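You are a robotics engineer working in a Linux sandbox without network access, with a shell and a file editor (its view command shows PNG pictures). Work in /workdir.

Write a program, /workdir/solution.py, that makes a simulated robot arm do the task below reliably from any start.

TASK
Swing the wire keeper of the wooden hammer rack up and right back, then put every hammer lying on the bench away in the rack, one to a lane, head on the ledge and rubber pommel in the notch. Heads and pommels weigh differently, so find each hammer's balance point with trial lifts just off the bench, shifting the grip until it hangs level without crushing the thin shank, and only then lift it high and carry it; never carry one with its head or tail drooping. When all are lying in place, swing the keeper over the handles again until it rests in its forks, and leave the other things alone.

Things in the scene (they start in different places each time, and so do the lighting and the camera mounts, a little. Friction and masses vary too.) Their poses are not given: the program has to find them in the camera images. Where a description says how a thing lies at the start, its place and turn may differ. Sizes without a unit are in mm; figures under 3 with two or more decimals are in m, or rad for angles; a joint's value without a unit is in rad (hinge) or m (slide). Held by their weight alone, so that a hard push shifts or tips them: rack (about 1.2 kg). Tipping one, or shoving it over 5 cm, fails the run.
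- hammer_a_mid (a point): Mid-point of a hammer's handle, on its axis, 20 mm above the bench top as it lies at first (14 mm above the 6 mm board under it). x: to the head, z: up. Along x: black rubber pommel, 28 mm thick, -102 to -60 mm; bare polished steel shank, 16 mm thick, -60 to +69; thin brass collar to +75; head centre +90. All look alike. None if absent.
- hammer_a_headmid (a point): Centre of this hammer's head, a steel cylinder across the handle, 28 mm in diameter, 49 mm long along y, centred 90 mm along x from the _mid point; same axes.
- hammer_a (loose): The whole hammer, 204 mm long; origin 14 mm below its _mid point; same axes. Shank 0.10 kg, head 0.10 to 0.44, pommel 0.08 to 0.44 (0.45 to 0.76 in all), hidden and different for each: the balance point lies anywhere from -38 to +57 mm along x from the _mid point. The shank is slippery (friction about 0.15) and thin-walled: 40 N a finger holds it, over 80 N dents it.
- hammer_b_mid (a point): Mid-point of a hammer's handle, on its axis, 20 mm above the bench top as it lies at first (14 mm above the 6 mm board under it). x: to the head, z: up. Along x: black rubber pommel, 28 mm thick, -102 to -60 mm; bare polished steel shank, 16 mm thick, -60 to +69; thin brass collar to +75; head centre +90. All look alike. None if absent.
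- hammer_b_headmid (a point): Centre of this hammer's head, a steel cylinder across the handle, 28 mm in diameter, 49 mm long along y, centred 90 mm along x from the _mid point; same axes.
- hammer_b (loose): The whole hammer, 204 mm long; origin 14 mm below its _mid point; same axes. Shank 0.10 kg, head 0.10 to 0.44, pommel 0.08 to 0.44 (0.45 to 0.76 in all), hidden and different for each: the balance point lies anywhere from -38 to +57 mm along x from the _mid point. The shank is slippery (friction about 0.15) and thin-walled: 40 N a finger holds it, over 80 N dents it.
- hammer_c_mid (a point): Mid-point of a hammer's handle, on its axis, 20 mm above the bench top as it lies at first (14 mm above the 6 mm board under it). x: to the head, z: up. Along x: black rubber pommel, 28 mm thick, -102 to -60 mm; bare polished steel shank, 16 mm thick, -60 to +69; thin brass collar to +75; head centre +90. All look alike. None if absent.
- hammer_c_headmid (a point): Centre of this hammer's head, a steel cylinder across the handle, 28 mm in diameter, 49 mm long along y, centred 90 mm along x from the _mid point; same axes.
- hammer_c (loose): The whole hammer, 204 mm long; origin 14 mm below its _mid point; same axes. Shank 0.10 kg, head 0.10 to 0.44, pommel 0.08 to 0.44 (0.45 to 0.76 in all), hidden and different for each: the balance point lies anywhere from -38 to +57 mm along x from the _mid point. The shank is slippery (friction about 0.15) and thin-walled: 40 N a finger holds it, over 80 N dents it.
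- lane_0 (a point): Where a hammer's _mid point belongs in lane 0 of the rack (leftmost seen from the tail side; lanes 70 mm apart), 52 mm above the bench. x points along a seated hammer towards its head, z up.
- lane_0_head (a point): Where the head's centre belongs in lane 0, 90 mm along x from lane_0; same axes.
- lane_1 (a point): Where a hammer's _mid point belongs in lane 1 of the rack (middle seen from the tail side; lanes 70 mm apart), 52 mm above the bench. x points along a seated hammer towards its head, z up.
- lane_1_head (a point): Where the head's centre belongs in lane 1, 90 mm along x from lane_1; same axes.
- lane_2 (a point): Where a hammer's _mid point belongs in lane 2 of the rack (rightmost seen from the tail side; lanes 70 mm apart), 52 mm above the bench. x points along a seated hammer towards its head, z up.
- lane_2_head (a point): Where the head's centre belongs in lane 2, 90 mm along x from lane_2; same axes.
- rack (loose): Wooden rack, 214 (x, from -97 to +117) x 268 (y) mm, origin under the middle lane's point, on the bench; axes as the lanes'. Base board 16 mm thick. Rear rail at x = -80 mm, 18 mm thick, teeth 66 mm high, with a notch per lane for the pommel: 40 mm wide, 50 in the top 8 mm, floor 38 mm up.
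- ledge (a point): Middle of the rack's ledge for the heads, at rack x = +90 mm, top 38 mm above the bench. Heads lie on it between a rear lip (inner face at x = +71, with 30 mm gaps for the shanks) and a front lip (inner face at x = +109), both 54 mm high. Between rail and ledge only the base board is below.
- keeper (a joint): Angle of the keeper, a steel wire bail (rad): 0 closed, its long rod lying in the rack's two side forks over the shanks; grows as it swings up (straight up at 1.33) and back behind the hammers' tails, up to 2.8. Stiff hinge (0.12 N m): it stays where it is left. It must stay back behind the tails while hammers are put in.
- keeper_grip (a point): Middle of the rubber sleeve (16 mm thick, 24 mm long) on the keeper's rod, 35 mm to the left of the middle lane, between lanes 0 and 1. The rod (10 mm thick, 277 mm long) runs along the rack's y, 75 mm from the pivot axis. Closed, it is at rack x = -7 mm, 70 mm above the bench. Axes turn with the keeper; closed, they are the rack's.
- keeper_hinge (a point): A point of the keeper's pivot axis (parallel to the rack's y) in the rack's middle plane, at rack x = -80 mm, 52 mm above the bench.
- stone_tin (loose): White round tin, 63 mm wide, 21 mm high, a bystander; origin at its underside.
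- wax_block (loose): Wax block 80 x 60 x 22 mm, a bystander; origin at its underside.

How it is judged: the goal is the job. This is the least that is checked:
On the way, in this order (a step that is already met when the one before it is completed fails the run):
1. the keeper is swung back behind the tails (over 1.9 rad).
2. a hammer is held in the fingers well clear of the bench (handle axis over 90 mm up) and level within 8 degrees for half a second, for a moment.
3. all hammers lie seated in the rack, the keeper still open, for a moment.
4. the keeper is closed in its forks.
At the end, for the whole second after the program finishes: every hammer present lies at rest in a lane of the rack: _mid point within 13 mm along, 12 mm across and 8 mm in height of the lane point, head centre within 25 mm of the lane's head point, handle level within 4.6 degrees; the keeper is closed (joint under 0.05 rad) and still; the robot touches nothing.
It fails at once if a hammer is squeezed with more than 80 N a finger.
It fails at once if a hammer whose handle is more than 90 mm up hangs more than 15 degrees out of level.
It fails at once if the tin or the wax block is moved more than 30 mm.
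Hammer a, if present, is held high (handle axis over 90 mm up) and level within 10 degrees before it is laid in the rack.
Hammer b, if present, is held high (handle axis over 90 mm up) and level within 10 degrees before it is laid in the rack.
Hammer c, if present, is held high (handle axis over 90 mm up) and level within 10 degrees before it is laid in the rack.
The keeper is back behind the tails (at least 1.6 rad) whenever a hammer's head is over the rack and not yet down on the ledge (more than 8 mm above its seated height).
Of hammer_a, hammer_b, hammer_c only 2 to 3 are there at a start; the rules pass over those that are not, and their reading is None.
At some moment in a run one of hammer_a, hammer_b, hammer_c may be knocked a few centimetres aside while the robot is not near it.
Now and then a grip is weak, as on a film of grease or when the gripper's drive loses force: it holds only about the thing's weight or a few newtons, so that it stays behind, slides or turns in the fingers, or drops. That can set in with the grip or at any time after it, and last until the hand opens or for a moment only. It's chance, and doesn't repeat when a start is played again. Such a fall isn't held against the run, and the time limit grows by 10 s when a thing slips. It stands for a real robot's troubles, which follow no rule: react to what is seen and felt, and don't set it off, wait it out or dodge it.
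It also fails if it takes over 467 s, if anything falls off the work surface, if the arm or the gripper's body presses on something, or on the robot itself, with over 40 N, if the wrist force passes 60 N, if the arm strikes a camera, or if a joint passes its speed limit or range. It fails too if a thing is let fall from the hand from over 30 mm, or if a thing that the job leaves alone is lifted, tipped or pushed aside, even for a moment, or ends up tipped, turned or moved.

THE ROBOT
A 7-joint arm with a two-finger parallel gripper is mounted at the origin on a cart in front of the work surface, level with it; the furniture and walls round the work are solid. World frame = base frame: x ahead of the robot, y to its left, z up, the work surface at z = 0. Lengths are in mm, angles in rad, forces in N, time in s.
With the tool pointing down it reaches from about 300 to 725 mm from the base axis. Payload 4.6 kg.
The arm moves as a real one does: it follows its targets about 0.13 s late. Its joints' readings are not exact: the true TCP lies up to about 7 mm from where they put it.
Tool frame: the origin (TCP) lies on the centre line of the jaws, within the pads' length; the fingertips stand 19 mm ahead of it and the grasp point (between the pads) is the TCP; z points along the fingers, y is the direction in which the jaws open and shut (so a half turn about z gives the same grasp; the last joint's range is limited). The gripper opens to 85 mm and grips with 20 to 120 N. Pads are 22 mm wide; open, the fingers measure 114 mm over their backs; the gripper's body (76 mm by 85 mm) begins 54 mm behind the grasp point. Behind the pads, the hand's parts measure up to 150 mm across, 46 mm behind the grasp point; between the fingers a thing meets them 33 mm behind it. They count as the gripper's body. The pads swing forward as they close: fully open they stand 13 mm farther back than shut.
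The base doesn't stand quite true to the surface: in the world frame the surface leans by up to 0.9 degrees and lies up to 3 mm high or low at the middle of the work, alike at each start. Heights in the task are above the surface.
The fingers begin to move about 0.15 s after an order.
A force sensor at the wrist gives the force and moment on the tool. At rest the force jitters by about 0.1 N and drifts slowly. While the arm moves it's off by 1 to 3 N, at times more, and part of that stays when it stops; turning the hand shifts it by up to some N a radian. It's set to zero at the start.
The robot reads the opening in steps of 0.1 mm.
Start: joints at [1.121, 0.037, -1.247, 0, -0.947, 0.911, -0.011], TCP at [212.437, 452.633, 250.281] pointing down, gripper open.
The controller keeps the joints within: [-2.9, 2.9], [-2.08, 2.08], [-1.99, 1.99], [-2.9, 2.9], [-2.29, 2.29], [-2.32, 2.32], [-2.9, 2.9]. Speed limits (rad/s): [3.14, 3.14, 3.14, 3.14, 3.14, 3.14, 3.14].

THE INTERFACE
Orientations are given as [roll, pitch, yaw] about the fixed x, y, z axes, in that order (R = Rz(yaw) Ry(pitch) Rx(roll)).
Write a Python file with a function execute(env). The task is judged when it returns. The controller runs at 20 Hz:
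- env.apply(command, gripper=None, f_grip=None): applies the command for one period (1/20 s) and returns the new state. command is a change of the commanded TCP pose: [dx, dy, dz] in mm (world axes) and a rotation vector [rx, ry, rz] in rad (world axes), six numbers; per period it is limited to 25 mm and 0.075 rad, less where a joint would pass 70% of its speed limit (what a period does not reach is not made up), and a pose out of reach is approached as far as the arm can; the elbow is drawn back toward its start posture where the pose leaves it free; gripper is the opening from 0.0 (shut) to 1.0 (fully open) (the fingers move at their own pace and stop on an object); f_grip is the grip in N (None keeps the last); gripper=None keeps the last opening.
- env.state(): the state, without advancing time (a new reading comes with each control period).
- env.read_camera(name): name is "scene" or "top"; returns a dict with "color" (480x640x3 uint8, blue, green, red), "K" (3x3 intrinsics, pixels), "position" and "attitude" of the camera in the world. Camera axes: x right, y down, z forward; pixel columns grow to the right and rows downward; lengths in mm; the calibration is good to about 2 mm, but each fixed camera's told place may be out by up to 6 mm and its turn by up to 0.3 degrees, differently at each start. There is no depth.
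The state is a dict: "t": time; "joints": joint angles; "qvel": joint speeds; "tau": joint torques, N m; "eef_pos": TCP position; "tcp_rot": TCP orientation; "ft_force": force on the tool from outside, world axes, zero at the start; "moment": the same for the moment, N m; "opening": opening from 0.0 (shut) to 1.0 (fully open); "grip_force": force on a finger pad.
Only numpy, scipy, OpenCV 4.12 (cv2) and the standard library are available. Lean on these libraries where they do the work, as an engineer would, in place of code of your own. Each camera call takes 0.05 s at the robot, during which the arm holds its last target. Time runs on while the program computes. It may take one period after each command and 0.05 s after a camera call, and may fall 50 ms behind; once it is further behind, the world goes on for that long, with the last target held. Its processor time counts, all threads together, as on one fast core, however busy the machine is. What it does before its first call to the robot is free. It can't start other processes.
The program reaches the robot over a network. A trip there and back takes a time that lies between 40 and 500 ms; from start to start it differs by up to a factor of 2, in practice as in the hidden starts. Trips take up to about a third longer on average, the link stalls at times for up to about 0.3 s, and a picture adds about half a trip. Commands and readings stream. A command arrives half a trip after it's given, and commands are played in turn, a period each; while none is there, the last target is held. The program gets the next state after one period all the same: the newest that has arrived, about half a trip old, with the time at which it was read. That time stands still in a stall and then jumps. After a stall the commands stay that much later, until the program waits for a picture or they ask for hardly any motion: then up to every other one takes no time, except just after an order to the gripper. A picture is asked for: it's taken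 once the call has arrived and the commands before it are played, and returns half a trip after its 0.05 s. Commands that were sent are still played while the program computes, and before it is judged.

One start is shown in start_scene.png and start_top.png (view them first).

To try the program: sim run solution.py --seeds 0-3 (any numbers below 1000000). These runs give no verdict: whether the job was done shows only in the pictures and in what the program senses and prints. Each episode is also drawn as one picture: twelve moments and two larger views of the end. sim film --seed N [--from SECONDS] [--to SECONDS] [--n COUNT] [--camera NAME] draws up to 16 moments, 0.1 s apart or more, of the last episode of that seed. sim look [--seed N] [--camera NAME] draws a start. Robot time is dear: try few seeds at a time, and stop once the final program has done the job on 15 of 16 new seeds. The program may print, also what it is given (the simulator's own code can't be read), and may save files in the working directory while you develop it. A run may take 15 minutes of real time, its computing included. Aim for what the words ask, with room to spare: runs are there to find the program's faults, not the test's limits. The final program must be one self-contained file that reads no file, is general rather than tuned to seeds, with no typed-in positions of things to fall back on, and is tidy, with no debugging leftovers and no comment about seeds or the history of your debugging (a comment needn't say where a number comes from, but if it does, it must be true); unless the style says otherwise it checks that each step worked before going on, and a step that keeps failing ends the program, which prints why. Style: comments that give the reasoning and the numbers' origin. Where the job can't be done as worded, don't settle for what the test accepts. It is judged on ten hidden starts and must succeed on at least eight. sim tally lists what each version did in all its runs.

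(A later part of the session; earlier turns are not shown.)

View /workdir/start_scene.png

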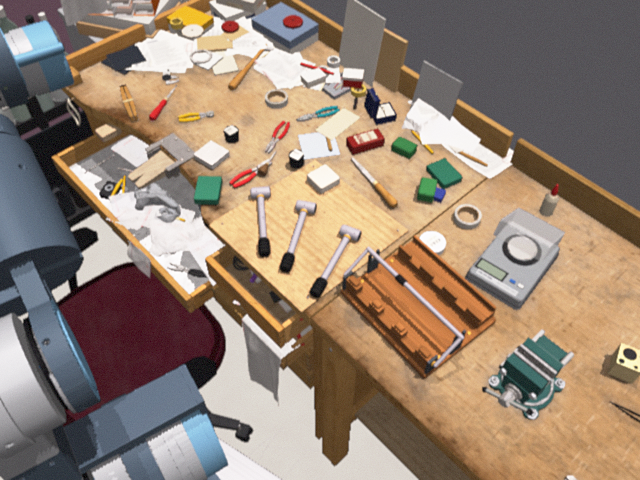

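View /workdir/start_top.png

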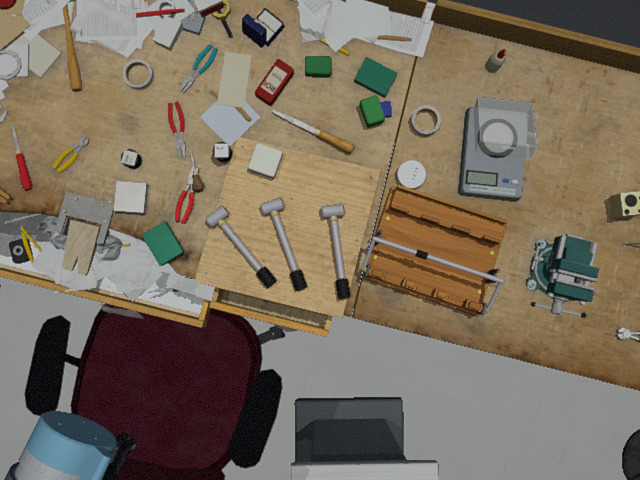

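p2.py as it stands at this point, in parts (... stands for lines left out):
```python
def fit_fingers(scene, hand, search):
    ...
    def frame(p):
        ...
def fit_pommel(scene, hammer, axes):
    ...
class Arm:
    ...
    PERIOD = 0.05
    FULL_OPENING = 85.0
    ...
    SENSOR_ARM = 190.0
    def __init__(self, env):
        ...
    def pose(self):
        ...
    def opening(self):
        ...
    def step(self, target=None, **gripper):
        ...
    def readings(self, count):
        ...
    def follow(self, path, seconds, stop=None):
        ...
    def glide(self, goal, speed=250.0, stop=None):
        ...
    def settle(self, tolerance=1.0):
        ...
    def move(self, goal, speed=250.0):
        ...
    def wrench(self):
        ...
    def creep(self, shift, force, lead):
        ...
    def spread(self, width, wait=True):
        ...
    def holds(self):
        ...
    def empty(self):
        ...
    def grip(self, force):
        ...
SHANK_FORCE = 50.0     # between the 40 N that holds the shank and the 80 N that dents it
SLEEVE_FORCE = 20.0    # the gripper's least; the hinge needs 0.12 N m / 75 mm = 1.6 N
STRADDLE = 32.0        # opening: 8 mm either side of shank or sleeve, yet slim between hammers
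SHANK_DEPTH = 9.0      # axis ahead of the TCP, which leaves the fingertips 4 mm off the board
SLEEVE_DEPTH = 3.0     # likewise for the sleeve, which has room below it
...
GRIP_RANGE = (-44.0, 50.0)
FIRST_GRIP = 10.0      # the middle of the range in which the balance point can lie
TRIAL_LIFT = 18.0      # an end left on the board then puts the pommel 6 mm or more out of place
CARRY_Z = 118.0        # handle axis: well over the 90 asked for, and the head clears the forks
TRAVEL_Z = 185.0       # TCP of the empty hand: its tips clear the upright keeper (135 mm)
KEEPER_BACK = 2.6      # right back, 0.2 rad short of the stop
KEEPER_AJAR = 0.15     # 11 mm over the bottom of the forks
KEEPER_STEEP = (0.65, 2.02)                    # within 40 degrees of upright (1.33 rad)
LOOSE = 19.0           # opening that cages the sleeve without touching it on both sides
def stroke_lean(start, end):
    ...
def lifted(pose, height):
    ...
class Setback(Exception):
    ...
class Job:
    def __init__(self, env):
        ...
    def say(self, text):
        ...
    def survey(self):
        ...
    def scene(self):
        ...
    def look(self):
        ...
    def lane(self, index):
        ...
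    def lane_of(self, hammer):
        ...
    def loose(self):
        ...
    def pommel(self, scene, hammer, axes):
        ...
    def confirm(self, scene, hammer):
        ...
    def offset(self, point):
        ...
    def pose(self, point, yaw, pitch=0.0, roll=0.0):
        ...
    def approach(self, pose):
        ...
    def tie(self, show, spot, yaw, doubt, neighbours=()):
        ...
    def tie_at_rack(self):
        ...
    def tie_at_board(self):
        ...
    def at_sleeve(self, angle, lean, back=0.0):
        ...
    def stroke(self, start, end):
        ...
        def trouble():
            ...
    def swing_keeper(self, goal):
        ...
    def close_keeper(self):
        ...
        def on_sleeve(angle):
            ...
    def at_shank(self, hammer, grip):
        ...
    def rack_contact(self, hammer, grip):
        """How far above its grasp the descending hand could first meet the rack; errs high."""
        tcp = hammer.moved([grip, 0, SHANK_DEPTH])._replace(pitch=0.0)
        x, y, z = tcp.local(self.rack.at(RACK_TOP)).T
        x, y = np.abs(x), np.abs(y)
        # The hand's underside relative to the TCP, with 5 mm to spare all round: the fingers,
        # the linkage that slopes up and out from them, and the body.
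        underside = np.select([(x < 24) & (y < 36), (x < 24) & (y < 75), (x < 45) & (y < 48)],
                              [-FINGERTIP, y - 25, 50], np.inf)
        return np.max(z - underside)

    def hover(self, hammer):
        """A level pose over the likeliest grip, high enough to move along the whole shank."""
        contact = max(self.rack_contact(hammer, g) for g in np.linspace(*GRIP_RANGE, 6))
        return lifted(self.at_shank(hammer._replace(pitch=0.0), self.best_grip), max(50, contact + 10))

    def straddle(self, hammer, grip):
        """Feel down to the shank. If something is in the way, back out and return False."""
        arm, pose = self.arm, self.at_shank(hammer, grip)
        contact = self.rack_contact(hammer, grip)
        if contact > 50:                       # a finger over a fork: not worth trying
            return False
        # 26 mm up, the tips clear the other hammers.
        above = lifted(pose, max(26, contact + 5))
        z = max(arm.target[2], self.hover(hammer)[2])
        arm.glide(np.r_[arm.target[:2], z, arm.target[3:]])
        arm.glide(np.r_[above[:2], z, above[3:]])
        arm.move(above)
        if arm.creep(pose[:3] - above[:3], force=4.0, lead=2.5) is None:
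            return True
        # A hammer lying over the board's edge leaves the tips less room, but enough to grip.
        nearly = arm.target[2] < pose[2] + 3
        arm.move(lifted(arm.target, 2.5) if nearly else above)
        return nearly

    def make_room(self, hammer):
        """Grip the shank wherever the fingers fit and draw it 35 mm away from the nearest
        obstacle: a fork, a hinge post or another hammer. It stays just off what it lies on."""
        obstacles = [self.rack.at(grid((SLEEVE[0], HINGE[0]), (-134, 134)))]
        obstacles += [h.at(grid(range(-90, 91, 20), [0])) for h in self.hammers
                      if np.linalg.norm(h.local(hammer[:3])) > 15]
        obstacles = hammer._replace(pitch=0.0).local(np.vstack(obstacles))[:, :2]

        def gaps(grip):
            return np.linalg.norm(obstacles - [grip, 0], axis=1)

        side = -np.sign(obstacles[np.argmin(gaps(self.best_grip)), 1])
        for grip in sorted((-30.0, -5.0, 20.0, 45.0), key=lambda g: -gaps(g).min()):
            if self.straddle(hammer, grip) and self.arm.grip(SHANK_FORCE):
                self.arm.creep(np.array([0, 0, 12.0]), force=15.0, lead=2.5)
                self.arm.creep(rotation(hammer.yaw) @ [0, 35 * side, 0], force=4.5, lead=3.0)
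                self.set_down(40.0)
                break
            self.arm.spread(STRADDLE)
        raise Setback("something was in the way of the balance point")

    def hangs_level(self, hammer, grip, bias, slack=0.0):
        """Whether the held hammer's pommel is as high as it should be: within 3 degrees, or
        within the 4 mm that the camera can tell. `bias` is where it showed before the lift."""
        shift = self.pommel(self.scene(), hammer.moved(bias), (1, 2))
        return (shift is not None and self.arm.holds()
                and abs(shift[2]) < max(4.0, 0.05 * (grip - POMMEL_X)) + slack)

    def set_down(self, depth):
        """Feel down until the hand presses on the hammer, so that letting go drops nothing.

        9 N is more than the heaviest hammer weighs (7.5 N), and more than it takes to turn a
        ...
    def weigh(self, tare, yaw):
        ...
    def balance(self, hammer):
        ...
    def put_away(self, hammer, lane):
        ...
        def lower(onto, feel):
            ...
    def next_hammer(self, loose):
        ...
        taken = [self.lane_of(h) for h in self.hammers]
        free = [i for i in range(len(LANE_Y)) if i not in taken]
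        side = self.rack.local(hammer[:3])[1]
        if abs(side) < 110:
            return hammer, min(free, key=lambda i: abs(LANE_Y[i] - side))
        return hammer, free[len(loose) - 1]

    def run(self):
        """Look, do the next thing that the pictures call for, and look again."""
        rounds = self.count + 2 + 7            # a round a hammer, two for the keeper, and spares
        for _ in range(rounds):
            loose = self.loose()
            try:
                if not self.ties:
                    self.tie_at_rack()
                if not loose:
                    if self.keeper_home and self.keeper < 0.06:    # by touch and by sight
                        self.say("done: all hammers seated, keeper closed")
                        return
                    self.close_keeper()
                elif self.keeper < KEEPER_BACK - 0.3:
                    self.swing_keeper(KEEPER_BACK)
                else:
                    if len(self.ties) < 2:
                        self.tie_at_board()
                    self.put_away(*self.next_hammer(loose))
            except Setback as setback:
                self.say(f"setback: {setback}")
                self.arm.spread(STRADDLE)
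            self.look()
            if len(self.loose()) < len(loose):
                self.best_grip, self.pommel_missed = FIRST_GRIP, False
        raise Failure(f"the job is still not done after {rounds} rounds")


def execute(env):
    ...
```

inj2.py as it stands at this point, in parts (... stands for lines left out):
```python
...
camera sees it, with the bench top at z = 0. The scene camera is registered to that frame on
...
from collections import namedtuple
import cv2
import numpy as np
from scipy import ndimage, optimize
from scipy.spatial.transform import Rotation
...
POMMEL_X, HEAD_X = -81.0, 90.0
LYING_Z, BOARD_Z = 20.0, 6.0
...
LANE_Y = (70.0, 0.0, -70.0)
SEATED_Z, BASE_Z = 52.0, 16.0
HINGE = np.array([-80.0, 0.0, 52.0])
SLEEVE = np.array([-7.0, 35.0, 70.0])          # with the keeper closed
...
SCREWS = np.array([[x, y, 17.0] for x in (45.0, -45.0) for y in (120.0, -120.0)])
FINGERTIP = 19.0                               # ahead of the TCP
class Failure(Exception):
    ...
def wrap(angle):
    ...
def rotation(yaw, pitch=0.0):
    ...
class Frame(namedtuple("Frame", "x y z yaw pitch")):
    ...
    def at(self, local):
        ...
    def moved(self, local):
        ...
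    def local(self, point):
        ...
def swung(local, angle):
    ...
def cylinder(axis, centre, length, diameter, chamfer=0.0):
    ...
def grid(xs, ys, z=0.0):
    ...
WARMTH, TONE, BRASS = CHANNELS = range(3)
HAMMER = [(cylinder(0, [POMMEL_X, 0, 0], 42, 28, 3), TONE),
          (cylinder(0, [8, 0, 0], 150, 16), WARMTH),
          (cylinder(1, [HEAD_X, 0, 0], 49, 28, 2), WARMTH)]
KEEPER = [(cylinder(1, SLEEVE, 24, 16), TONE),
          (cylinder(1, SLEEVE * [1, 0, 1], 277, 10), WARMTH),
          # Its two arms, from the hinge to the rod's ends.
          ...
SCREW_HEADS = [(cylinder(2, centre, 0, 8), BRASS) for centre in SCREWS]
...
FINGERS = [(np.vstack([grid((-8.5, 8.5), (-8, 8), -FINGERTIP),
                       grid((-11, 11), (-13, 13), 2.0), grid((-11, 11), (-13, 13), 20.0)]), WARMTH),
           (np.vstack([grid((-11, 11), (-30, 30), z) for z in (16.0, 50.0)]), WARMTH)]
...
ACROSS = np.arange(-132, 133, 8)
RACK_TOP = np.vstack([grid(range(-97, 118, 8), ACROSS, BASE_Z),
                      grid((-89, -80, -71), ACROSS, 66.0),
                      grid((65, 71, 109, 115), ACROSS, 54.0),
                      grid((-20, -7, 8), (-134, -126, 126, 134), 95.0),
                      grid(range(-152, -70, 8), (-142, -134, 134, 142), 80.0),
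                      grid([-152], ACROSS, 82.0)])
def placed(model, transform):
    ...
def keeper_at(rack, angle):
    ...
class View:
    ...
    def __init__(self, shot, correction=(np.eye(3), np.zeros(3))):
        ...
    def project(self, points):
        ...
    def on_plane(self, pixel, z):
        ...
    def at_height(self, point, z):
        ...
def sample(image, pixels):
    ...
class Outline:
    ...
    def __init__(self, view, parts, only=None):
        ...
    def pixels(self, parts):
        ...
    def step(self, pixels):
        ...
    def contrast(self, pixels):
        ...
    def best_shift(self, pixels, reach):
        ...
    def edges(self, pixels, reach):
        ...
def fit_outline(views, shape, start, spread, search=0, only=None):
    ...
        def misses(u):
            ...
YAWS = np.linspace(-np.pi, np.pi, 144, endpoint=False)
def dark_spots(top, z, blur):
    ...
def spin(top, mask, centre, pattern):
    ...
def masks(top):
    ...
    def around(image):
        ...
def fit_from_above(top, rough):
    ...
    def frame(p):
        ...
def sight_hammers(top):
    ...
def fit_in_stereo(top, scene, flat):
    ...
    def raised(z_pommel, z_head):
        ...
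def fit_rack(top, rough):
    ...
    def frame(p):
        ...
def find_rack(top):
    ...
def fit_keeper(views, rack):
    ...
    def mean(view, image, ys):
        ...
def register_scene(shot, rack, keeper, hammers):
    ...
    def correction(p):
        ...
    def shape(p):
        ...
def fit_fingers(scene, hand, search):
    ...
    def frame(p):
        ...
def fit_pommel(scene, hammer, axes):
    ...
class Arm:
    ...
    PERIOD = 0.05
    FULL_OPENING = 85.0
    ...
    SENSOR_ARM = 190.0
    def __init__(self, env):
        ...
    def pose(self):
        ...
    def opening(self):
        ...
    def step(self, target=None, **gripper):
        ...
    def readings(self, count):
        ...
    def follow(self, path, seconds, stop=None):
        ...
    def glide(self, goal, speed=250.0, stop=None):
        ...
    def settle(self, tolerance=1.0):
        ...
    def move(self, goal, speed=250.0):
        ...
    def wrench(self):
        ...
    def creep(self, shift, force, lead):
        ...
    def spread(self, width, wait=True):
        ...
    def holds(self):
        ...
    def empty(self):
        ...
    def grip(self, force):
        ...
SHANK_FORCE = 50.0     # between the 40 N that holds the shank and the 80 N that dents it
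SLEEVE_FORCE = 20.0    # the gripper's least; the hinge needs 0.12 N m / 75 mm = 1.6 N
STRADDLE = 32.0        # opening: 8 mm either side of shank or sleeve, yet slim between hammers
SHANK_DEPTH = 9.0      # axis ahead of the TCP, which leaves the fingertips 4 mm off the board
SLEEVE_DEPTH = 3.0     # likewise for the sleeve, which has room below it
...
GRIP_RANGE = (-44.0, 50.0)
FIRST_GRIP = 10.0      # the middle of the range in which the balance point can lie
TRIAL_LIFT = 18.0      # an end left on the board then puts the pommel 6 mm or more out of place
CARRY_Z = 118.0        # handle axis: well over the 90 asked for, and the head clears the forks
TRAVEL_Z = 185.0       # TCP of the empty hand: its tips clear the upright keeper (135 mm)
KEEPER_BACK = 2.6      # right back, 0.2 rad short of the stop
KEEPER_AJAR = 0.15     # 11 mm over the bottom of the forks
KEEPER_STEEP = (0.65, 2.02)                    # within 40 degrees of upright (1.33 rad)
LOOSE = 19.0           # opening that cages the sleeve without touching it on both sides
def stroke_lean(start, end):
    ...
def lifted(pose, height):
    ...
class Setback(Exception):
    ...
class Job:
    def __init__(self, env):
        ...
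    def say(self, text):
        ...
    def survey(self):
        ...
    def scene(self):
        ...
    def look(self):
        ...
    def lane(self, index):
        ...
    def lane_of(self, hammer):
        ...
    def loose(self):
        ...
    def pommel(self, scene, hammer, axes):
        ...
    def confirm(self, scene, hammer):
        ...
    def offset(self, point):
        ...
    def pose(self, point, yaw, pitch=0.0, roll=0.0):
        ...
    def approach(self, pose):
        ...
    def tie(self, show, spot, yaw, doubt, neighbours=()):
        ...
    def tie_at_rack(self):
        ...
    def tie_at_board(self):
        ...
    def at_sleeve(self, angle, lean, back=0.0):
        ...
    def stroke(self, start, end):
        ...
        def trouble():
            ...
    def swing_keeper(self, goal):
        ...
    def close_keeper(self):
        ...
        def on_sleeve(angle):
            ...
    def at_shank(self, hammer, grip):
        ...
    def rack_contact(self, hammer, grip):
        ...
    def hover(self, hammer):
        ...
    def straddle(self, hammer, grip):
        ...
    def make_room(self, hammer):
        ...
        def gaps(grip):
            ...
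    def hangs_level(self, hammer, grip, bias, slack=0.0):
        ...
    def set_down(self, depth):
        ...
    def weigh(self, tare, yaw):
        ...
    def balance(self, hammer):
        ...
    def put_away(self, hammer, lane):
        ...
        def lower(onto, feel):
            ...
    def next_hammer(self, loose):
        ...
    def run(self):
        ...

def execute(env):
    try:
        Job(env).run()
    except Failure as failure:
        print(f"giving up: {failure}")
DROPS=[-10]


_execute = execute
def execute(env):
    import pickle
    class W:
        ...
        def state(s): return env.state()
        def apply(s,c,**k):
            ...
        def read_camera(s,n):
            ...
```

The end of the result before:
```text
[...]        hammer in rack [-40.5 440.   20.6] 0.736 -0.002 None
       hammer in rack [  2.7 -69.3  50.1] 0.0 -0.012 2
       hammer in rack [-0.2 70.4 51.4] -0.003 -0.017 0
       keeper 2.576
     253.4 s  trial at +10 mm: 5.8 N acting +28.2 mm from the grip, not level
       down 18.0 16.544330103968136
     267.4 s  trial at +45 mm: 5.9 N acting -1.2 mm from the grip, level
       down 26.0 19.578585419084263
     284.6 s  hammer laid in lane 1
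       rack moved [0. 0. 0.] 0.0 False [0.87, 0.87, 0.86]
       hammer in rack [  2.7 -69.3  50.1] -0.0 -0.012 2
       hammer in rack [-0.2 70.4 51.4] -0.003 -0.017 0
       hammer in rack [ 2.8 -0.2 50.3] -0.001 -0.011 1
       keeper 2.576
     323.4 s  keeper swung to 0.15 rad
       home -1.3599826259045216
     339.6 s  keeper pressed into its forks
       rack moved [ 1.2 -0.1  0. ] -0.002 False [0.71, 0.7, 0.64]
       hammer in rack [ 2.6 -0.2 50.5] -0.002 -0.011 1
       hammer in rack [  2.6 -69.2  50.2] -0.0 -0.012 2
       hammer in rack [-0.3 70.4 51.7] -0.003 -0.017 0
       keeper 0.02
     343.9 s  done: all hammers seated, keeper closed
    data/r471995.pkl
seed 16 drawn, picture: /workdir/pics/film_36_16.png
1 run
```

```bash
cd /workdir; python3 - <<'E'
def sub(s,a,b):
    assert s.count(a)==1,a
    return s.replace(a,b)
s=open('p2.py').read()
s=sub(s,'''        underside = np.select([(x < 24) & (y < 36), (x < 24) & (y < 75), (x < 45) & (y < 48)],
                              [-FINGERTIP, y - 25, 50], np.inf)''','''        underside = np.select([(x < 18) & (y < 36), (x < 24) & (y < 75), (x < 45) & (y < 48)],
                              [-FINGERTIP, np.maximum(y - 25, 10), 50], np.inf)''')
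s=sub(s,'''    def straddle(self, hammer, grip):
        """Feel down to the shank. If something is in the way, back out and return False."""''','''    def straddle(self, hammer, grip, short=3.0):
        """Feel down to the shank. If something stops the hand more than `short` above the grasp,
        back out and return False. 3 mm covers a hammer that lies over the board's edge."""''')
s=sub(s,'''        # A hammer lying over the board's edge leaves the tips less room, but enough to grip.
        nearly = arm.target[2] < pose[2] + 3
        arm.move(lifted(arm.target, 2.5) if nearly else above)''','''        nearly = arm.target[2] < pose[2] + short
        arm.move(lifted(arm.target, 1.5) if nearly else above)''')
a=s.index("    def make_room");b=s.index("    def hangs_level")
s=s[:a]+'''    def make_room(self, hammer):
        """Draw a hammer away from the nearest obstacle (a fork, a hinge post or another hammer),
        taking its shank wherever the fingers fit best."""
        arm = self.arm
        obstacles = [self.rack.at(grid((SLEEVE[0], HINGE[0]), (-134, 134)))]
        obstacles += [h.at(grid(range(-90, 91, 20), [0])) for h in self.hammers
                      if np.linalg.norm(h.local(hammer[:3])) > 15]
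        obstacles = hammer._replace(pitch=0.0).local(np.vstack(obstacles))[:, :2]

        def gaps(grip):
            return np.linalg.norm(obstacles - [grip, 0], axis=1)

        side = -np.sign(obstacles[np.argmin(gaps(self.best_grip)), 1])
        away = rotation(hammer.yaw) @ [0, 40 * side, 0]
        grip = min(np.linspace(*GRIP_RANGE, 20),
                   key=lambda g: max(self.rack_contact(hammer, g), 0) - gaps(g).min())
        # Even 15 mm short, as on the rack's base, the tips reach below the top of the shank.
        if self.straddle(hammer, grip, short=15.0):
            if arm.target[2] > self.at_shank(hammer, grip)[2] + 5:
                arm.creep(away, force=8.0, lead=3.0)       # too shallow to grip: rake it away
            elif arm.grip(SHANK_FORCE):
                arm.creep(np.array([0, 0, 12.0]), force=15.0, lead=2.5)
                arm.creep(away, force=4.5, lead=3.0)       # less than it takes to shift the rack
                self.set_down(40.0)
        raise Setback("something was in the way of the balance point")

'''+s[b:]
s=sub(s,'''                        self.say("done: all hammers seated, keeper closed")
''','''                        self.report()
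''')
s=sub(s,'''    def run(self):''','''    def report(self):
        for hammer in self.hammers:
            lane = self.lane_of(hammer)
            error = np.round(self.lane(lane).local(hammer[:3]), 1)
            self.say(f"lane {lane}: off by {error} mm, {np.degrees(hammer.pitch):+.1f} degrees from level")
        self.say(f"done: all hammers seated, keeper at {self.keeper:.3f} rad")

    def run(self):''')
open('p2.py','w').write(s)
E
(cat p1.py p2.py; echo "DROPS=[-10]"; cat hook2.py) > inj2.py; sim run inj2.py --seeds 15 > log3.txt;  grep -v "load\|stroke\|fingers 0\|stereo\|pommel (" log3.txt; cat p2.py
```

```text
seed 15: ran (226.01 s, 1.93 s of it while the program computed)
  peaks (forces smoothed over 0.04 s; joint_speed as a share of its limit): {'wrist_N': 29.53, 'joint_speed': 0.44}
  printed:
       0.0 s  2 hammers, keeper at 0.27 rad
      14.6 s  arm tied to the cameras, offset [ 5.6 -4.6  2.3] mm
      41.5 s  keeper swung to 2.60 rad
       rack moved [-0.1  0.2  0. ] -0.001 False [0.99, 0.98, 0.16, 0.13]
       hammer in rack [-19.6 327.   19.8] 0.482 -0.003 None
       hammer in rack [-54.8 236.6  20.3] 0.283 -0.005 None
       keeper 2.589
      57.3 s  arm tied to the cameras, offset [ 3.8 -2.8  3.9] mm
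      72.1 s  trial at +10 mm: 5.6 N acting +30.4 mm from the grip, not level
       down 18.0 16.536880995836825
      83.5 s  trial at +48 mm: 5.7 N acting -1.5 mm from the grip, level
    INJECT 86.3417
      88.0 s  setback: the hammer fell on the way
       rack moved [-0. -0.  0.] -0.0 False [0.99, 0.98, 0.19, 0.11]
       hammer in rack [-19.6 327.1  19.8] 0.482 -0.003 None
       hammer in rack [-47.3 199.6  19.8] 0.115 -0.009 None
       keeper 2.648
     110.8 s  trial at +47 mm: 5.9 N acting +0.5 mm from the grip, level
       down 26.0 20.12163594604896
     123.5 s  hammer laid in lane 1
       rack moved [-0. -0.  0.] 0.0 False [0.99, 0.86, 0.15, 0.11]
       hammer in rack [-19.5 327.1  19.7] 0.482 -0.003 None
       hammer in rack [-0.2 -0.3 52. ] 0.001 -0.015 1
       keeper 2.648
     145.7 s  trial at +10 mm: 6.7 N acting -33.6 mm from the grip, not level
       down 18.0 16.745598014718738
     157.6 s  trial at -30 mm: 6.7 N acting +3.0 mm from the grip, level
       down 26.0 20.849017103188814
     170.8 s  hammer laid in lane 0
       rack moved [-0.  0.  0.] -0.0 False [0.88, 0.86, 0.18, 0.1]
       hammer in rack [-0.7 69.9 52.2] -0.001 -0.014 0
       hammer in rack [-0.2 -0.3 52. ] 0.001 -0.015 1
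       keeper 2.647
     205.2 s  keeper swung to 0.15 rad
       home -1.3966067479144328
     218.8 s  keeper pressed into its forks
       rack moved [ 0.8 -0.   0. ] -0.001 False [0.67, 0.67, 0.23]
       hammer in rack [-0.5 69.9 52.2] -0.002 -0.014 0
       hammer in rack [-0.2 -0.3 52.1] -0.001 -0.013 1
       keeper 0.01
     222.9 s  lane 0: off by [-0.5 -0.1  0.2] mm, -0.8 degrees from level
     222.9 s  lane 1: off by [-0.2 -0.3  0.1] mm, -0.8 degrees from level
     222.9 s  done: all hammers seated, keeper at 0.010 rad
    data/r478339.pkl
seed 15 drawn, picture: /workdir/pics/film_37_15.png
1 run


def fit_fingers(scene, hand, search):
    """Where the TCP of the shut hand is seen, taking it to be at the height of `hand`."""
    def frame(p):
        return hand._replace(x=p[0], y=p[1])
    p, support = fit_outline([scene], lambda p: placed(FINGERS, frame(p).at), hand[:2], [12, 12],
                             search=search, only=[0])
    print('   fingers', support)
    return np.array(frame(p)[:3]) if support > 0.6 else None


def fit_pommel(scene, hammer, axes):
    """How far the pommel is seen from where `hammer` puts it, in the hammer's frame.

    The pommel is the one part that the hand does not hide from the scene camera. One view
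    gives two numbers, so the shift is sought along two of the three `axes` only.
    """
    free = np.eye(3)[list(axes)]
    p, support = fit_outline([scene], lambda p: placed(HAMMER[:1], lambda v: hammer.at(v + p @ free)),
                             [0, 0], [20, 20], search=6)
    print('   pommel', axes, np.round(p, 1), round(support, 2))
    return p @ free if support > 0.5 else None


# ---------------------------------------------------------------------------- arm

class Arm:
    """The arm behind its slow link. A pose is x, y, z, roll, pitch, yaw, with zero roll and
    pitch for a hand that points straight down."""

    PERIOD = 0.05
    FULL_OPENING = 85.0
    # Measured: the wrist sensor gives its moment about a point this far behind the TCP.
    SENSOR_ARM = 190.0

    def __init__(self, env):
        self.env = env
        self.state = env.state()
        self.target = self.pose()

    def pose(self):
        roll, pitch, yaw = self.state["tcp_rot"]
        return np.r_[self.state["eef_pos"], wrap(roll - np.pi), pitch, yaw]

    def opening(self):
        return self.state["opening"] * self.FULL_OPENING

    def step(self, target=None, **gripper):
        """Command one period. True if it brought a new reading, which a stalled link does not."""
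        target = self.target if target is None else np.array(target, float)
        turn = Rotation.from_euler("xyz", target[3:]) * Rotation.from_euler("xyz", self.target[3:]).inv()
        before = self.state["t"]
        self.state = self.env.apply(np.r_[target[:3] - self.target[:3], turn.as_rotvec()], **gripper)
        self.target = target
        return self.state["t"] > before

    def readings(self, count):
        """Hold still and yield the next `count` new readings."""
        while count:
            if self.step():
                count -= 1
                yield self.state

    def follow(self, path, seconds, stop=None):
        """Run along path(0..1) with a smooth start and end. False if stop() cut it short."""
        for u in np.linspace(0, 1, max(int(seconds / self.PERIOD), 5) + 1)[1:]:
            self.step(path(u * u * (3 - 2 * u)))
            if stop and stop():
                return False
        return True

    def glide(self, goal, speed=250.0, stop=None):
        """Move in a straight line at a mean speed. The peaks are 1.5 times the means, which
        keeps 250 mm/s and 0.65 rad/s inside the limits for one period."""
        start, change = self.target, goal - self.target
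        distance = np.linalg.norm(change[:3])
        gentle = np.sqrt(6 * distance / 1000)  # at most 1 m/s^2, for the slippery shank
        seconds = max(distance / speed, np.linalg.norm(change[3:]) / 0.65, gentle)
        return self.follow(lambda u: start + u * change, seconds, stop)

    def settle(self, tolerance=1.0):
        """Wait until the readings, which lag by a round trip and 0.13 s, rest at the target."""
        calm = 0
        for state in self.readings(45):
            error = self.target - self.pose()
            there = np.linalg.norm(error[:3]) < tolerance and np.abs(wrap(error[3:])).max() < 0.006
            calm = calm + 1 if there and np.abs(state["qvel"]).max() < 0.02 else 0
            if calm == 2:
                return True
        return False

    def move(self, goal, speed=250.0):
        """Move through free space and arrive."""
        for _ in range(3):
            self.glide(goal, speed)
            if self.settle():
                return
            self.target = self.pose()          # the controller drops what a period cannot reach
        raise Failure(f"the arm does not reach {np.round(goal, 2)}")

    def wrench(self):
        """Force (N) and moment (N mm) at rest, averaged to bring the 0.1 N jitter down."""
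        return np.mean([np.r_[s["ft_force"], 1000 * s["moment"]] for s in self.readings(6)], axis=0)

    def creep(self, shift, force, lead):
        """From rest, feel along `shift` until something pushes back with `force`.

        The target never gets more than `lead` ahead of the last reading. The arm is about
        14 N/mm stiff (measured), so that bounds the push however late the news of it comes.
        Returns how far the hand got, or None if it touched nothing.
        """
        length = np.linalg.norm(shift)
        direction, start, sent = shift / length, self.target, 0.0
        rest = self.wrench()[:3]
        origin = self.pose()[:3]
        for _ in range(int(40 / self.PERIOD)):
            reached = (self.state["eef_pos"] - origin) @ direction
            if (rest - self.state["ft_force"]) @ direction > force:
                self.glide(start + np.r_[reached * direction, 0, 0, 0])
                self.settle(tolerance=1.5)
                return reached
            if sent == length and reached > length - 0.4 * lead:
                return None
            sent = max(sent, min(sent + 0.15 * lead, reached + lead, length))
            self.step(start + np.r_[sent * direction, 0, 0, 0])
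        raise Failure("the arm does not follow its commands")

    def spread(self, width, wait=True):
        """Set the opening of the empty or releasing hand."""
        self.step(gripper=width / self.FULL_OPENING)
        if wait and not any(abs(self.opening() - width) < 2.5 for _ in self.readings(60)):
            raise Failure(f"the fingers do not go to {width:.0f} mm")

    def holds(self):
        """Shank and sleeve are both 16 mm thick; the soft pads then read 14 to 15 (measured)."""
        return not self.empty() and self.opening() < 18

    def empty(self):
        return self.opening() < 11.5

    def grip(self, force):
        self.step(gripper=0.0, f_grip=force)
        for state in self.readings(40):
            if state["grip_force"] > 0.7 * force or self.empty():
                break
        self.wrench()                          # lets the pads bed in
        return self.holds()


# ---------------------------------------------------------------------------- the job

SHANK_FORCE = 50.0     # between the 40 N that holds the shank and the 80 N that dents it
SLEEVE_FORCE = 20.0    # the gripper's least; the hinge needs 0.12 N m / 75 mm = 1.6 N
STRADDLE = 32.0        # opening: 8 mm either side of shank or sleeve, yet slim between hammers
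SHANK_DEPTH = 9.0      # axis ahead of the TCP, which leaves the fingertips 4 mm off the board
SLEEVE_DEPTH = 3.0     # likewise for the sleeve, which has room below it
# The 22 mm pads must miss the pommel (from -60) and the rack's rear lip (from about +65).
GRIP_RANGE = (-44.0, 50.0)
FIRST_GRIP = 10.0      # the middle of the range in which the balance point can lie
TRIAL_LIFT = 18.0      # an end left on the board then puts the pommel 6 mm or more out of place
CARRY_Z = 118.0        # handle axis: well over the 90 asked for, and the head clears the forks
TRAVEL_Z = 185.0       # TCP of the empty hand: its tips clear the upright keeper (135 mm)
KEEPER_BACK = 2.6      # right back, 0.2 rad short of the stop
KEEPER_AJAR = 0.15     # 11 mm over the bottom of the forks
KEEPER_STEEP = (0.65, 2.02)                    # within 40 degrees of upright (1.33 rad)
LOOSE = 19.0           # opening that cages the sleeve without touching it on both sides


def stroke_lean(start, end):
    """The hand's lean at the start of a stroke; it ends with the opposite one. Half of the
    0.6 rad at which the arm was found to come near the ends of its range."""
    return np.clip((end - start) / 2, -0.3, 0.3)


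def lifted(pose, height):
    return pose + [0, 0, height, 0, 0, 0]


class Setback(Exception):
    """A step did not work; the hand is empty and a fresh look may put it right."""


class Job:
    def __init__(self, env):
        self.env, self.arm = env, Arm(env)
        self.park = self.arm.target            # the start pose hides nothing from either camera
        self.ties = []                         # (bench point, arm's reading there minus that point)
        self.keeper_home = False
        # What is known of the hammer being put away; kept over a setback.
        self.best_grip, self.pommel_missed = FIRST_GRIP, False
        self.survey()

    def say(self, text):
        print(f"{self.arm.state['t']:6.1f} s  {text}")

    # ---- seeing

    def survey(self):
        """Count the hammers, find the rack and register the scene camera."""
        for _ in range(3):
            top = View(self.env.read_camera("top"))
            self.rack = find_rack(top)
            self.hammers = [hammer for score, hammer in sight_hammers(top) if score > 0.55]
            self.count = len(self.hammers)
            if self.rack is None or self.count not in (2, 3):
                continue
            self.keeper = fit_keeper([top], self.rack)
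            self.correction, support = register_scene(self.env.read_camera("scene"), self.rack,
                                                      self.keeper, self.hammers)
            if support > 0.6:                  # measured: 0.9 when it has locked on
                self.say(f"{self.count} hammers, keeper at {self.keeper:.2f} rad")
                return
        raise Failure("cannot make out the rack and two or three hammers in both cameras")

    def scene(self):
        return View(self.env.read_camera("scene"), self.correction)

    def look(self):
        """Take the arm out of the way and find everything afresh."""
        self.arm.glide(np.r_[self.arm.target[:2], TRAVEL_Z, self.arm.target[3:]])
        self.arm.move(self.park)
        for _ in range(3):
            top, scene = View(self.env.read_camera("top")), self.scene()
            # A fallen hammer can hide the screws; the rack is then taken to have stayed put.
            rack = fit_rack(top, self.rack) or self.rack
            print('   rack moved', np.round(self.rack.local(rack[:3]), 1), round(rack.yaw - self.rack.yaw, 3), rack is self.rack, [round(float(s), 2) for s, _ in sight_hammers(top)])
            self.rack = rack
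            self.keeper = fit_keeper([top, scene], self.rack)
            self.hammers = [fit_in_stereo(top, scene, h) for _, h in sight_hammers(top)[:self.count]]
            if len(self.hammers) == self.count and all(self.hammers):
                for h in self.hammers: print('   hammer in rack', np.round(rack.local(h[:3]), 1), round(wrap(h.yaw - rack.yaw), 3), round(h.pitch, 3), self.lane_of(h))
                print('   keeper', round(self.keeper, 3))
                return
        raise Failure("lost sight of a hammer")

    def lane(self, index):
        return Frame(*self.rack.at([0, LANE_Y[index], SEATED_Z]), self.rack.yaw, 0.0)

    def lane_of(self, hammer):
        """The lane in which the hammer lies seated, or None.

        Seated ends have 5 to 7 mm of play. A pommel caught on a tooth lies at least 10 mm too
        high and a head on a lip 16 mm; a head that stands on end between the lips, as it may
        after a fall, lies 10.5 mm high and is on the ledge all the same.
        """
        ends = np.array([[POMMEL_X, 0, 0], [HEAD_X, 0, 0]])
        for index in range(len(LANE_Y)):
            error = np.abs(self.lane(index).local(hammer.at(ends)) - ends)
            if np.all(error < [[9, 11, 5], [7, 11, 13]]):
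                return index
        return None

    def loose(self):
        return [h for h in self.hammers if self.lane_of(h) is None]

    def pommel(self, scene, hammer, axes):
        """The pommel's shift from where `hammer` puts it, or None if it cannot be made out.

        The first miss is taken to mean that the hammer has moved. If it is missed again after a
        fresh look, something hides it, and the forces and the fingers' opening have to do.
        """
        shift = fit_pommel(scene, hammer, axes)
        if shift is None and self.pommel_missed:
            return np.zeros(3)
        self.pommel_missed |= shift is None
        return shift
< truncated lines 317-415 >
...al):
        """Swing the keeper to an angle, in up to three strokes.

        Where it stands steeply the sleeve is pushed along loosely between the pads, which
        puts no load on the hinge. Near either end it moves along the pads instead of across
        them, so it has to be gripped; the hand then turns with it, because rubber twisting
        between the pads would drag the light rack about.
        """
        arm = self.arm
        self.keeper_home = False
        first, last = sorted((self.keeper, goal))
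        stops = sorted((a for a in KEEPER_STEEP if first + 0.05 < a < last - 0.05),
                       reverse=bool(goal < self.keeper))
        strokes = list(zip([self.keeper] + stops, stops + [goal]))
        lean = stroke_lean(*strokes[0])
        arm.spread(STRADDLE, wait=False)
        self.approach(self.at_sleeve(self.keeper, lean, back=26))
        arm.spread(STRADDLE)
        try:
            if arm.creep(self.at_sleeve(self.keeper, lean)[:3] - arm.target[:3], 4.0, lead=2.5) is not None:
                raise Setback("the fingers met the keeper instead of straddling it")
            for stroke in strokes:
                self.stroke(*stroke)
        finally:
            arm.spread(STRADDLE)
            axis = Rotation.from_euler("xyz", arm.target[3:]).apply([0, 0, 1])
            arm.glide(arm.target + np.r_[35 * axis, 0, 0, 0])
        self.keeper = goal
        self.say(f"keeper swung to {goal:.2f} rad")

    def close_keeper(self):
        """Swing the keeper to just over its forks and press it home with the shut fingertips.

        Gripped, the friction of the pads would mask the feel of the forks.
        """
        if self.keeper > KEEPER_AJAR + 0.1:
            self.swing_keeper(KEEPER_AJAR)

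        def on_sleeve(angle):
            return self.pose(self.rack.at(swung(SLEEVE, angle) + [0, 0, 8 + FINGERTIP]), self.rack.yaw)

        # From 7 mm over the sleeve to 6 mm past the bottom of the forks.
        start, end = on_sleeve(self.keeper + 0.1), on_sleeve(-0.08)
        self.approach(lifted(start, 20))
        self.arm.spread(0.0)
        self.arm.move(start, speed=40)
        touched = self.arm.creep(end[:3] - start[:3], force=10.0, lead=1.6) is not None
        print('   home', self.arm.pose()[2] - on_sleeve(0.0)[2])
        # Closed means under 0.05 rad, which is 3.7 mm at the sleeve.
        self.keeper_home = touched and self.arm.pose()[2] - on_sleeve(0.0)[2] < 2.5
        if not self.keeper_home:
            raise Setback("the keeper did not come to rest in its forks")
        self.say("keeper pressed into its forks")

    # ---- hammers

    def at_shank(self, hammer, grip):
        return self.pose(hammer.at([grip, 0, SHANK_DEPTH]), hammer.yaw, hammer.pitch)

    def rack_contact(self, hammer, grip):
        """How far above its grasp the descending hand could first meet the rack; errs high."""
        tcp = hammer.moved([grip, 0, SHANK_DEPTH])._replace(pitch=0.0)
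        x, y, z = tcp.local(self.rack.at(RACK_TOP)).T
        x, y = np.abs(x), np.abs(y)
        # The hand's underside relative to the TCP, with 5 mm to spare all round: the fingers,
        # the linkage that slopes up and out from them, and the body.
        underside = np.select([(x < 18) & (y < 36), (x < 24) & (y < 75), (x < 45) & (y < 48)],
                              [-FINGERTIP, np.maximum(y - 25, 10), 50], np.inf)
        return np.max(z - underside)

    def hover(self, hammer):
        """A level pose over the likeliest grip, high enough to move along the whole shank."""
        contact = max(self.rack_contact(hammer, g) for g in np.linspace(*GRIP_RANGE, 6))
        return lifted(self.at_shank(hammer._replace(pitch=0.0), self.best_grip), max(50, contact + 10))

    def straddle(self, hammer, grip, short=3.0):
        """Feel down to the shank. If something stops the hand more than `short` above the grasp,
        back out and return False. 3 mm covers a hammer that lies over the board's edge."""
        arm, pose = self.arm, self.at_shank(hammer, grip)
        contact = self.rack_contact(hammer, grip)
        if contact > 50:                       # a finger over a fork: not worth trying
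            return False
        # 26 mm up, the tips clear the other hammers.
        above = lifted(pose, max(26, contact + 5))
        z = max(arm.target[2], self.hover(hammer)[2])
        arm.glide(np.r_[arm.target[:2], z, arm.target[3:]])
        arm.glide(np.r_[above[:2], z, above[3:]])
        arm.move(above)
        if arm.creep(pose[:3] - above[:3], force=4.0, lead=2.5) is None:
            return True
        nearly = arm.target[2] < pose[2] + short
        arm.move(lifted(arm.target, 1.5) if nearly else above)
        return nearly

    def make_room(self, hammer):
        """Draw a hammer away from the nearest obstacle (a fork, a hinge post or another hammer),
        taking its shank wherever the fingers fit best."""
        arm = self.arm
        obstacles = [self.rack.at(grid((SLEEVE[0], HINGE[0]), (-134, 134)))]
        obstacles += [h.at(grid(range(-90, 91, 20), [0])) for h in self.hammers
                      if np.linalg.norm(h.local(hammer[:3])) > 15]
        obstacles = hammer._replace(pitch=0.0).local(np.vstack(obstacles))[:, :2]

        def gaps(grip):
            return np.linalg.norm(obstacles - [grip, 0], axis=1)

        side = -np.sign(obstacles[np.argmin(gaps(self.best_grip)), 1])
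        away = rotation(hammer.yaw) @ [0, 40 * side, 0]
        grip = min(np.linspace(*GRIP_RANGE, 20),
                   key=lambda g: max(self.rack_contact(hammer, g), 0) - gaps(g).min())
        # Even 15 mm short, as on the rack's base, the tips reach below the top of the shank.
        if self.straddle(hammer, grip, short=15.0):
            if arm.target[2] > self.at_shank(hammer, grip)[2] + 5:
                arm.creep(away, force=8.0, lead=3.0)       # too shallow to grip: rake it away
            elif arm.grip(SHANK_FORCE):
                arm.creep(np.array([0, 0, 12.0]), force=15.0, lead=2.5)
                arm.creep(away, force=4.5, lead=3.0)       # less than it takes to shift the rack
                self.set_down(40.0)
        raise Setback("something was in the way of the balance point")

    def hangs_level(self, hammer, grip, bias, slack=0.0):
        """Whether the held hammer's pommel is as high as it should be: within 3 degrees, or
        within the 4 mm that the camera can tell. `bias` is where it showed before the lift."""
        shift = self.pommel(self.scene(), hammer.moved(bias), (1, 2))
        return (shift is not None and self.arm.holds()
                and abs(shift[2]) < max(4.0, 0.05 * (grip - POMMEL_X)) + slack)

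    def set_down(self, depth):
        """Feel down until the hand presses on the hammer, so that letting go drops nothing.

        9 N is more than the heaviest hammer weighs (7.5 N), and more than it takes to turn a
        drooping one level in the fingers.
        """
        travel = self.arm.creep(np.array([0, 0, -depth]), force=9.0, lead=2.2)
        print('   down', depth, travel)
        self.arm.spread(STRADDLE)

    def weigh(self, tare, yaw):
        """The weight carried, and how far towards the head of the grip it acts."""
        load = self.arm.wrench() - tare
        force, moment = load[:3] @ rotation(yaw), load[3:] @ rotation(yaw)
        # A free hammer pulls straight down. A push along the handle is friction at an end that
        # is still on the board; below 0.4 N it is jitter, and better left out.
        drag = force[0] if abs(force[0]) > 0.4 else 0.0
        print('   load', np.round(force, 2), np.round(moment))
        return -force[2], (moment[1] + drag * Arm.SENSOR_ARM) / max(-force[2], 1.0)

    def balance(self, hammer):
        """Trial lifts, shifting the grip until the hammer hangs level from its balance point.

        Ends with the hammer held just off the bench. Returns the hammer's pose as it lay, the
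        grip, and where the scene camera sees its pommel relative to the model.
        """
        arm = self.arm
        arm.spread(STRADDLE, wait=False)
        self.approach(self.hover(hammer))
        arm.spread(STRADDLE)
        untouched = self.confirm(self.scene(), hammer)
        tare = arm.wrench()
        grip = self.best_grip
        if not self.straddle(hammer, grip):
            self.make_room(hammer)

        for _ in range(6):
            if hammer.pitch == 0:              # levelling the hand would shift the sensor's zero
                tare = arm.wrench()
            if not arm.grip(SHANK_FORCE):
                raise Setback("the shank is not between the fingers")
            # A trial in which it droops leaves the hammer a few mm farther along its axis.
            bias = self.pommel(self.scene(), hammer, (0, 1))
            if bias is None:
                raise Setback("cannot see the pommel of the gripped hammer")
            slid = np.array([bias[0] - untouched[0], 0, 0])
            hammer, grip, bias = hammer.moved(slid), grip - slid[0], bias - slid

            # A hammer that lies aslant is levelled about its upper end.
            upper = max(hammer.at([[POMMEL_X, 0, 0], [HEAD_X, 0, 0]])[:, 2])
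            hanging = hammer._replace(z=upper + TRIAL_LIFT, pitch=0.0)
            lying_z = arm.target[2]
            arm.move(self.at_shank(hanging, grip), speed=35)
            level = self.hangs_level(hanging, grip, bias)
            weight, off = self.weigh(tare, hammer.yaw)
            if arm.empty():
                raise Setback("the hammer slipped out in a trial lift")
            self.say(f"trial at {grip:+.0f} mm: {weight:.1f} N acting {off:+.1f} mm from the grip, "
                     + ("level" if level else "not level"))
            if weight > 2:
                # An end on the board takes part of the moment: the balance point was then
                # found to lie about 6 mm farther on.
                farther = 6.0 * np.sign(off) if not level and abs(off) > 15 else 0.0
                self.best_grip = np.clip(grip + off + farther, *GRIP_RANGE)
            # The lightest hammer weighs 4.4 N: with less than 4 N an end is still on the board.
            firm = arm.state["grip_force"] > 0.7 * SHANK_FORCE
            balanced = abs(self.best_grip - grip) < 4 and abs(off) < 15
            if level and firm and balanced and weight > 4 and grip < GRIP_RANGE[1] + 2:
                return hammer, grip, bias

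            self.set_down(arm.target[2] - lying_z)
            in_the_open = all(self.rack_contact(hammer, g) < 0 for g in np.linspace(grip, self.best_grip, 4))
            if in_the_open and hammer.pitch == 0 and arm.target[2] < lying_z + 3:
                arm.move(self.at_shank(hammer, self.best_grip), speed=60)
            elif not self.straddle(hammer, self.best_grip):
                self.make_room(hammer)
            grip = self.best_grip
        raise Setback("the hammer would not hang level")

    def put_away(self, hammer, lane):
        """Balance a hammer, lift it high, carry it over its lane and seat it."""
        arm = self.arm
        if abs(hammer.pitch) < 0.05:           # flat, give or take the board's edge
            hammer = hammer._replace(pitch=0.0)
        hammer, grip, bias = self.balance(hammer)

        def lower(onto, feel):
            arm.glide(lifted(self.at_shank(onto, grip), feel), speed=100, stop=arm.empty)
            arm.settle()
            if arm.empty():
                raise Setback("the hammer fell from the fingers")
            self.set_down(feel + 6.0)

        high = hammer._replace(z=CARRY_Z, pitch=0.0)
        arm.move(self.at_shank(high, grip), speed=100)
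        arm.wrench()                           # with the picture, over half a second at rest
        # Perspective and the bench's lean add to the camera's error up here, hence the slack.
        if not self.hangs_level(high, grip, bias, slack=3.0):
            lower(hammer, feel=35.0)
            raise Setback("the hammer slipped when lifted high")

        # Aimed at the lane's own point, hammers were measured to end up 1.5 mm ahead of it.
        seat = self.lane(lane).moved([-1.5, 0, 0])
        over = seat._replace(z=CARRY_Z)
        arm.glide(self.at_shank(over, grip), speed=150, stop=arm.empty)
        arm.settle()
        if arm.empty():
            raise Setback("the hammer fell on the way")
        # Level, it is clear of the rack until it is 20 mm over its seat. One that has turned
        # or sunk in the fingers is felt down from higher up, and the rack then levels it.
        lower(seat, feel=20.0 if self.hangs_level(over, grip, bias, slack=4.0) else 50.0)
        self.say(f"hammer laid in lane {lane}")

    def next_hammer(self, loose):
        """The hammer nearest the rack and the farthest lane needed, so that nothing is carried
        over another hammer. One that already lies on the rack takes the nearest free lane."""
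        hammer = min(loose, key=lambda h: np.linalg.norm(self.rack.local(h[:3])))
        taken = [self.lane_of(h) for h in self.hammers]
        free = [i for i in range(len(LANE_Y)) if i not in taken]
        side = self.rack.local(hammer[:3])[1]
        if abs(side) < 110:
            return hammer, min(free, key=lambda i: abs(LANE_Y[i] - side))
        return hammer, free[len(loose) - 1]

    def report(self):
        for hammer in self.hammers:
            lane = self.lane_of(hammer)
            error = np.round(self.lane(lane).local(hammer[:3]), 1)
            self.say(f"lane {lane}: off by {error} mm, {np.degrees(hammer.pitch):+.1f} degrees from level")
        self.say(f"done: all hammers seated, keeper at {self.keeper:.3f} rad")

    def run(self):
        """Look, do the next thing that the pictures call for, and look again."""
        rounds = self.count + 2 + 7            # a round a hammer, two for the keeper, and spares
        for _ in range(rounds):
            loose = self.loose()
            try:
                if not self.ties:
                    self.tie_at_rack()
                if not loose:
                    if self.keeper_home and self.keeper < 0.06:    # by touch and by sight
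                        self.report()
                        return
                    self.close_keeper()
                elif self.keeper < KEEPER_BACK - 0.3:
                    self.swing_keeper(KEEPER_BACK)
                else:
                    if len(self.ties) < 2:
                        self.tie_at_board()
                    self.put_away(*self.next_hammer(loose))
            except Setback as setback:
                self.say(f"setback: {setback}")
                self.arm.spread(STRADDLE)
            self.look()
            if len(self.loose()) < len(loose):
                self.best_grip, self.pommel_missed = FIRST_GRIP, False
        raise Failure(f"the job is still not done after {rounds} rounds")


def execute(env):
    try:
        Job(env).run()
    except Failure as failure:
        print(f"giving up: {failure}")
```

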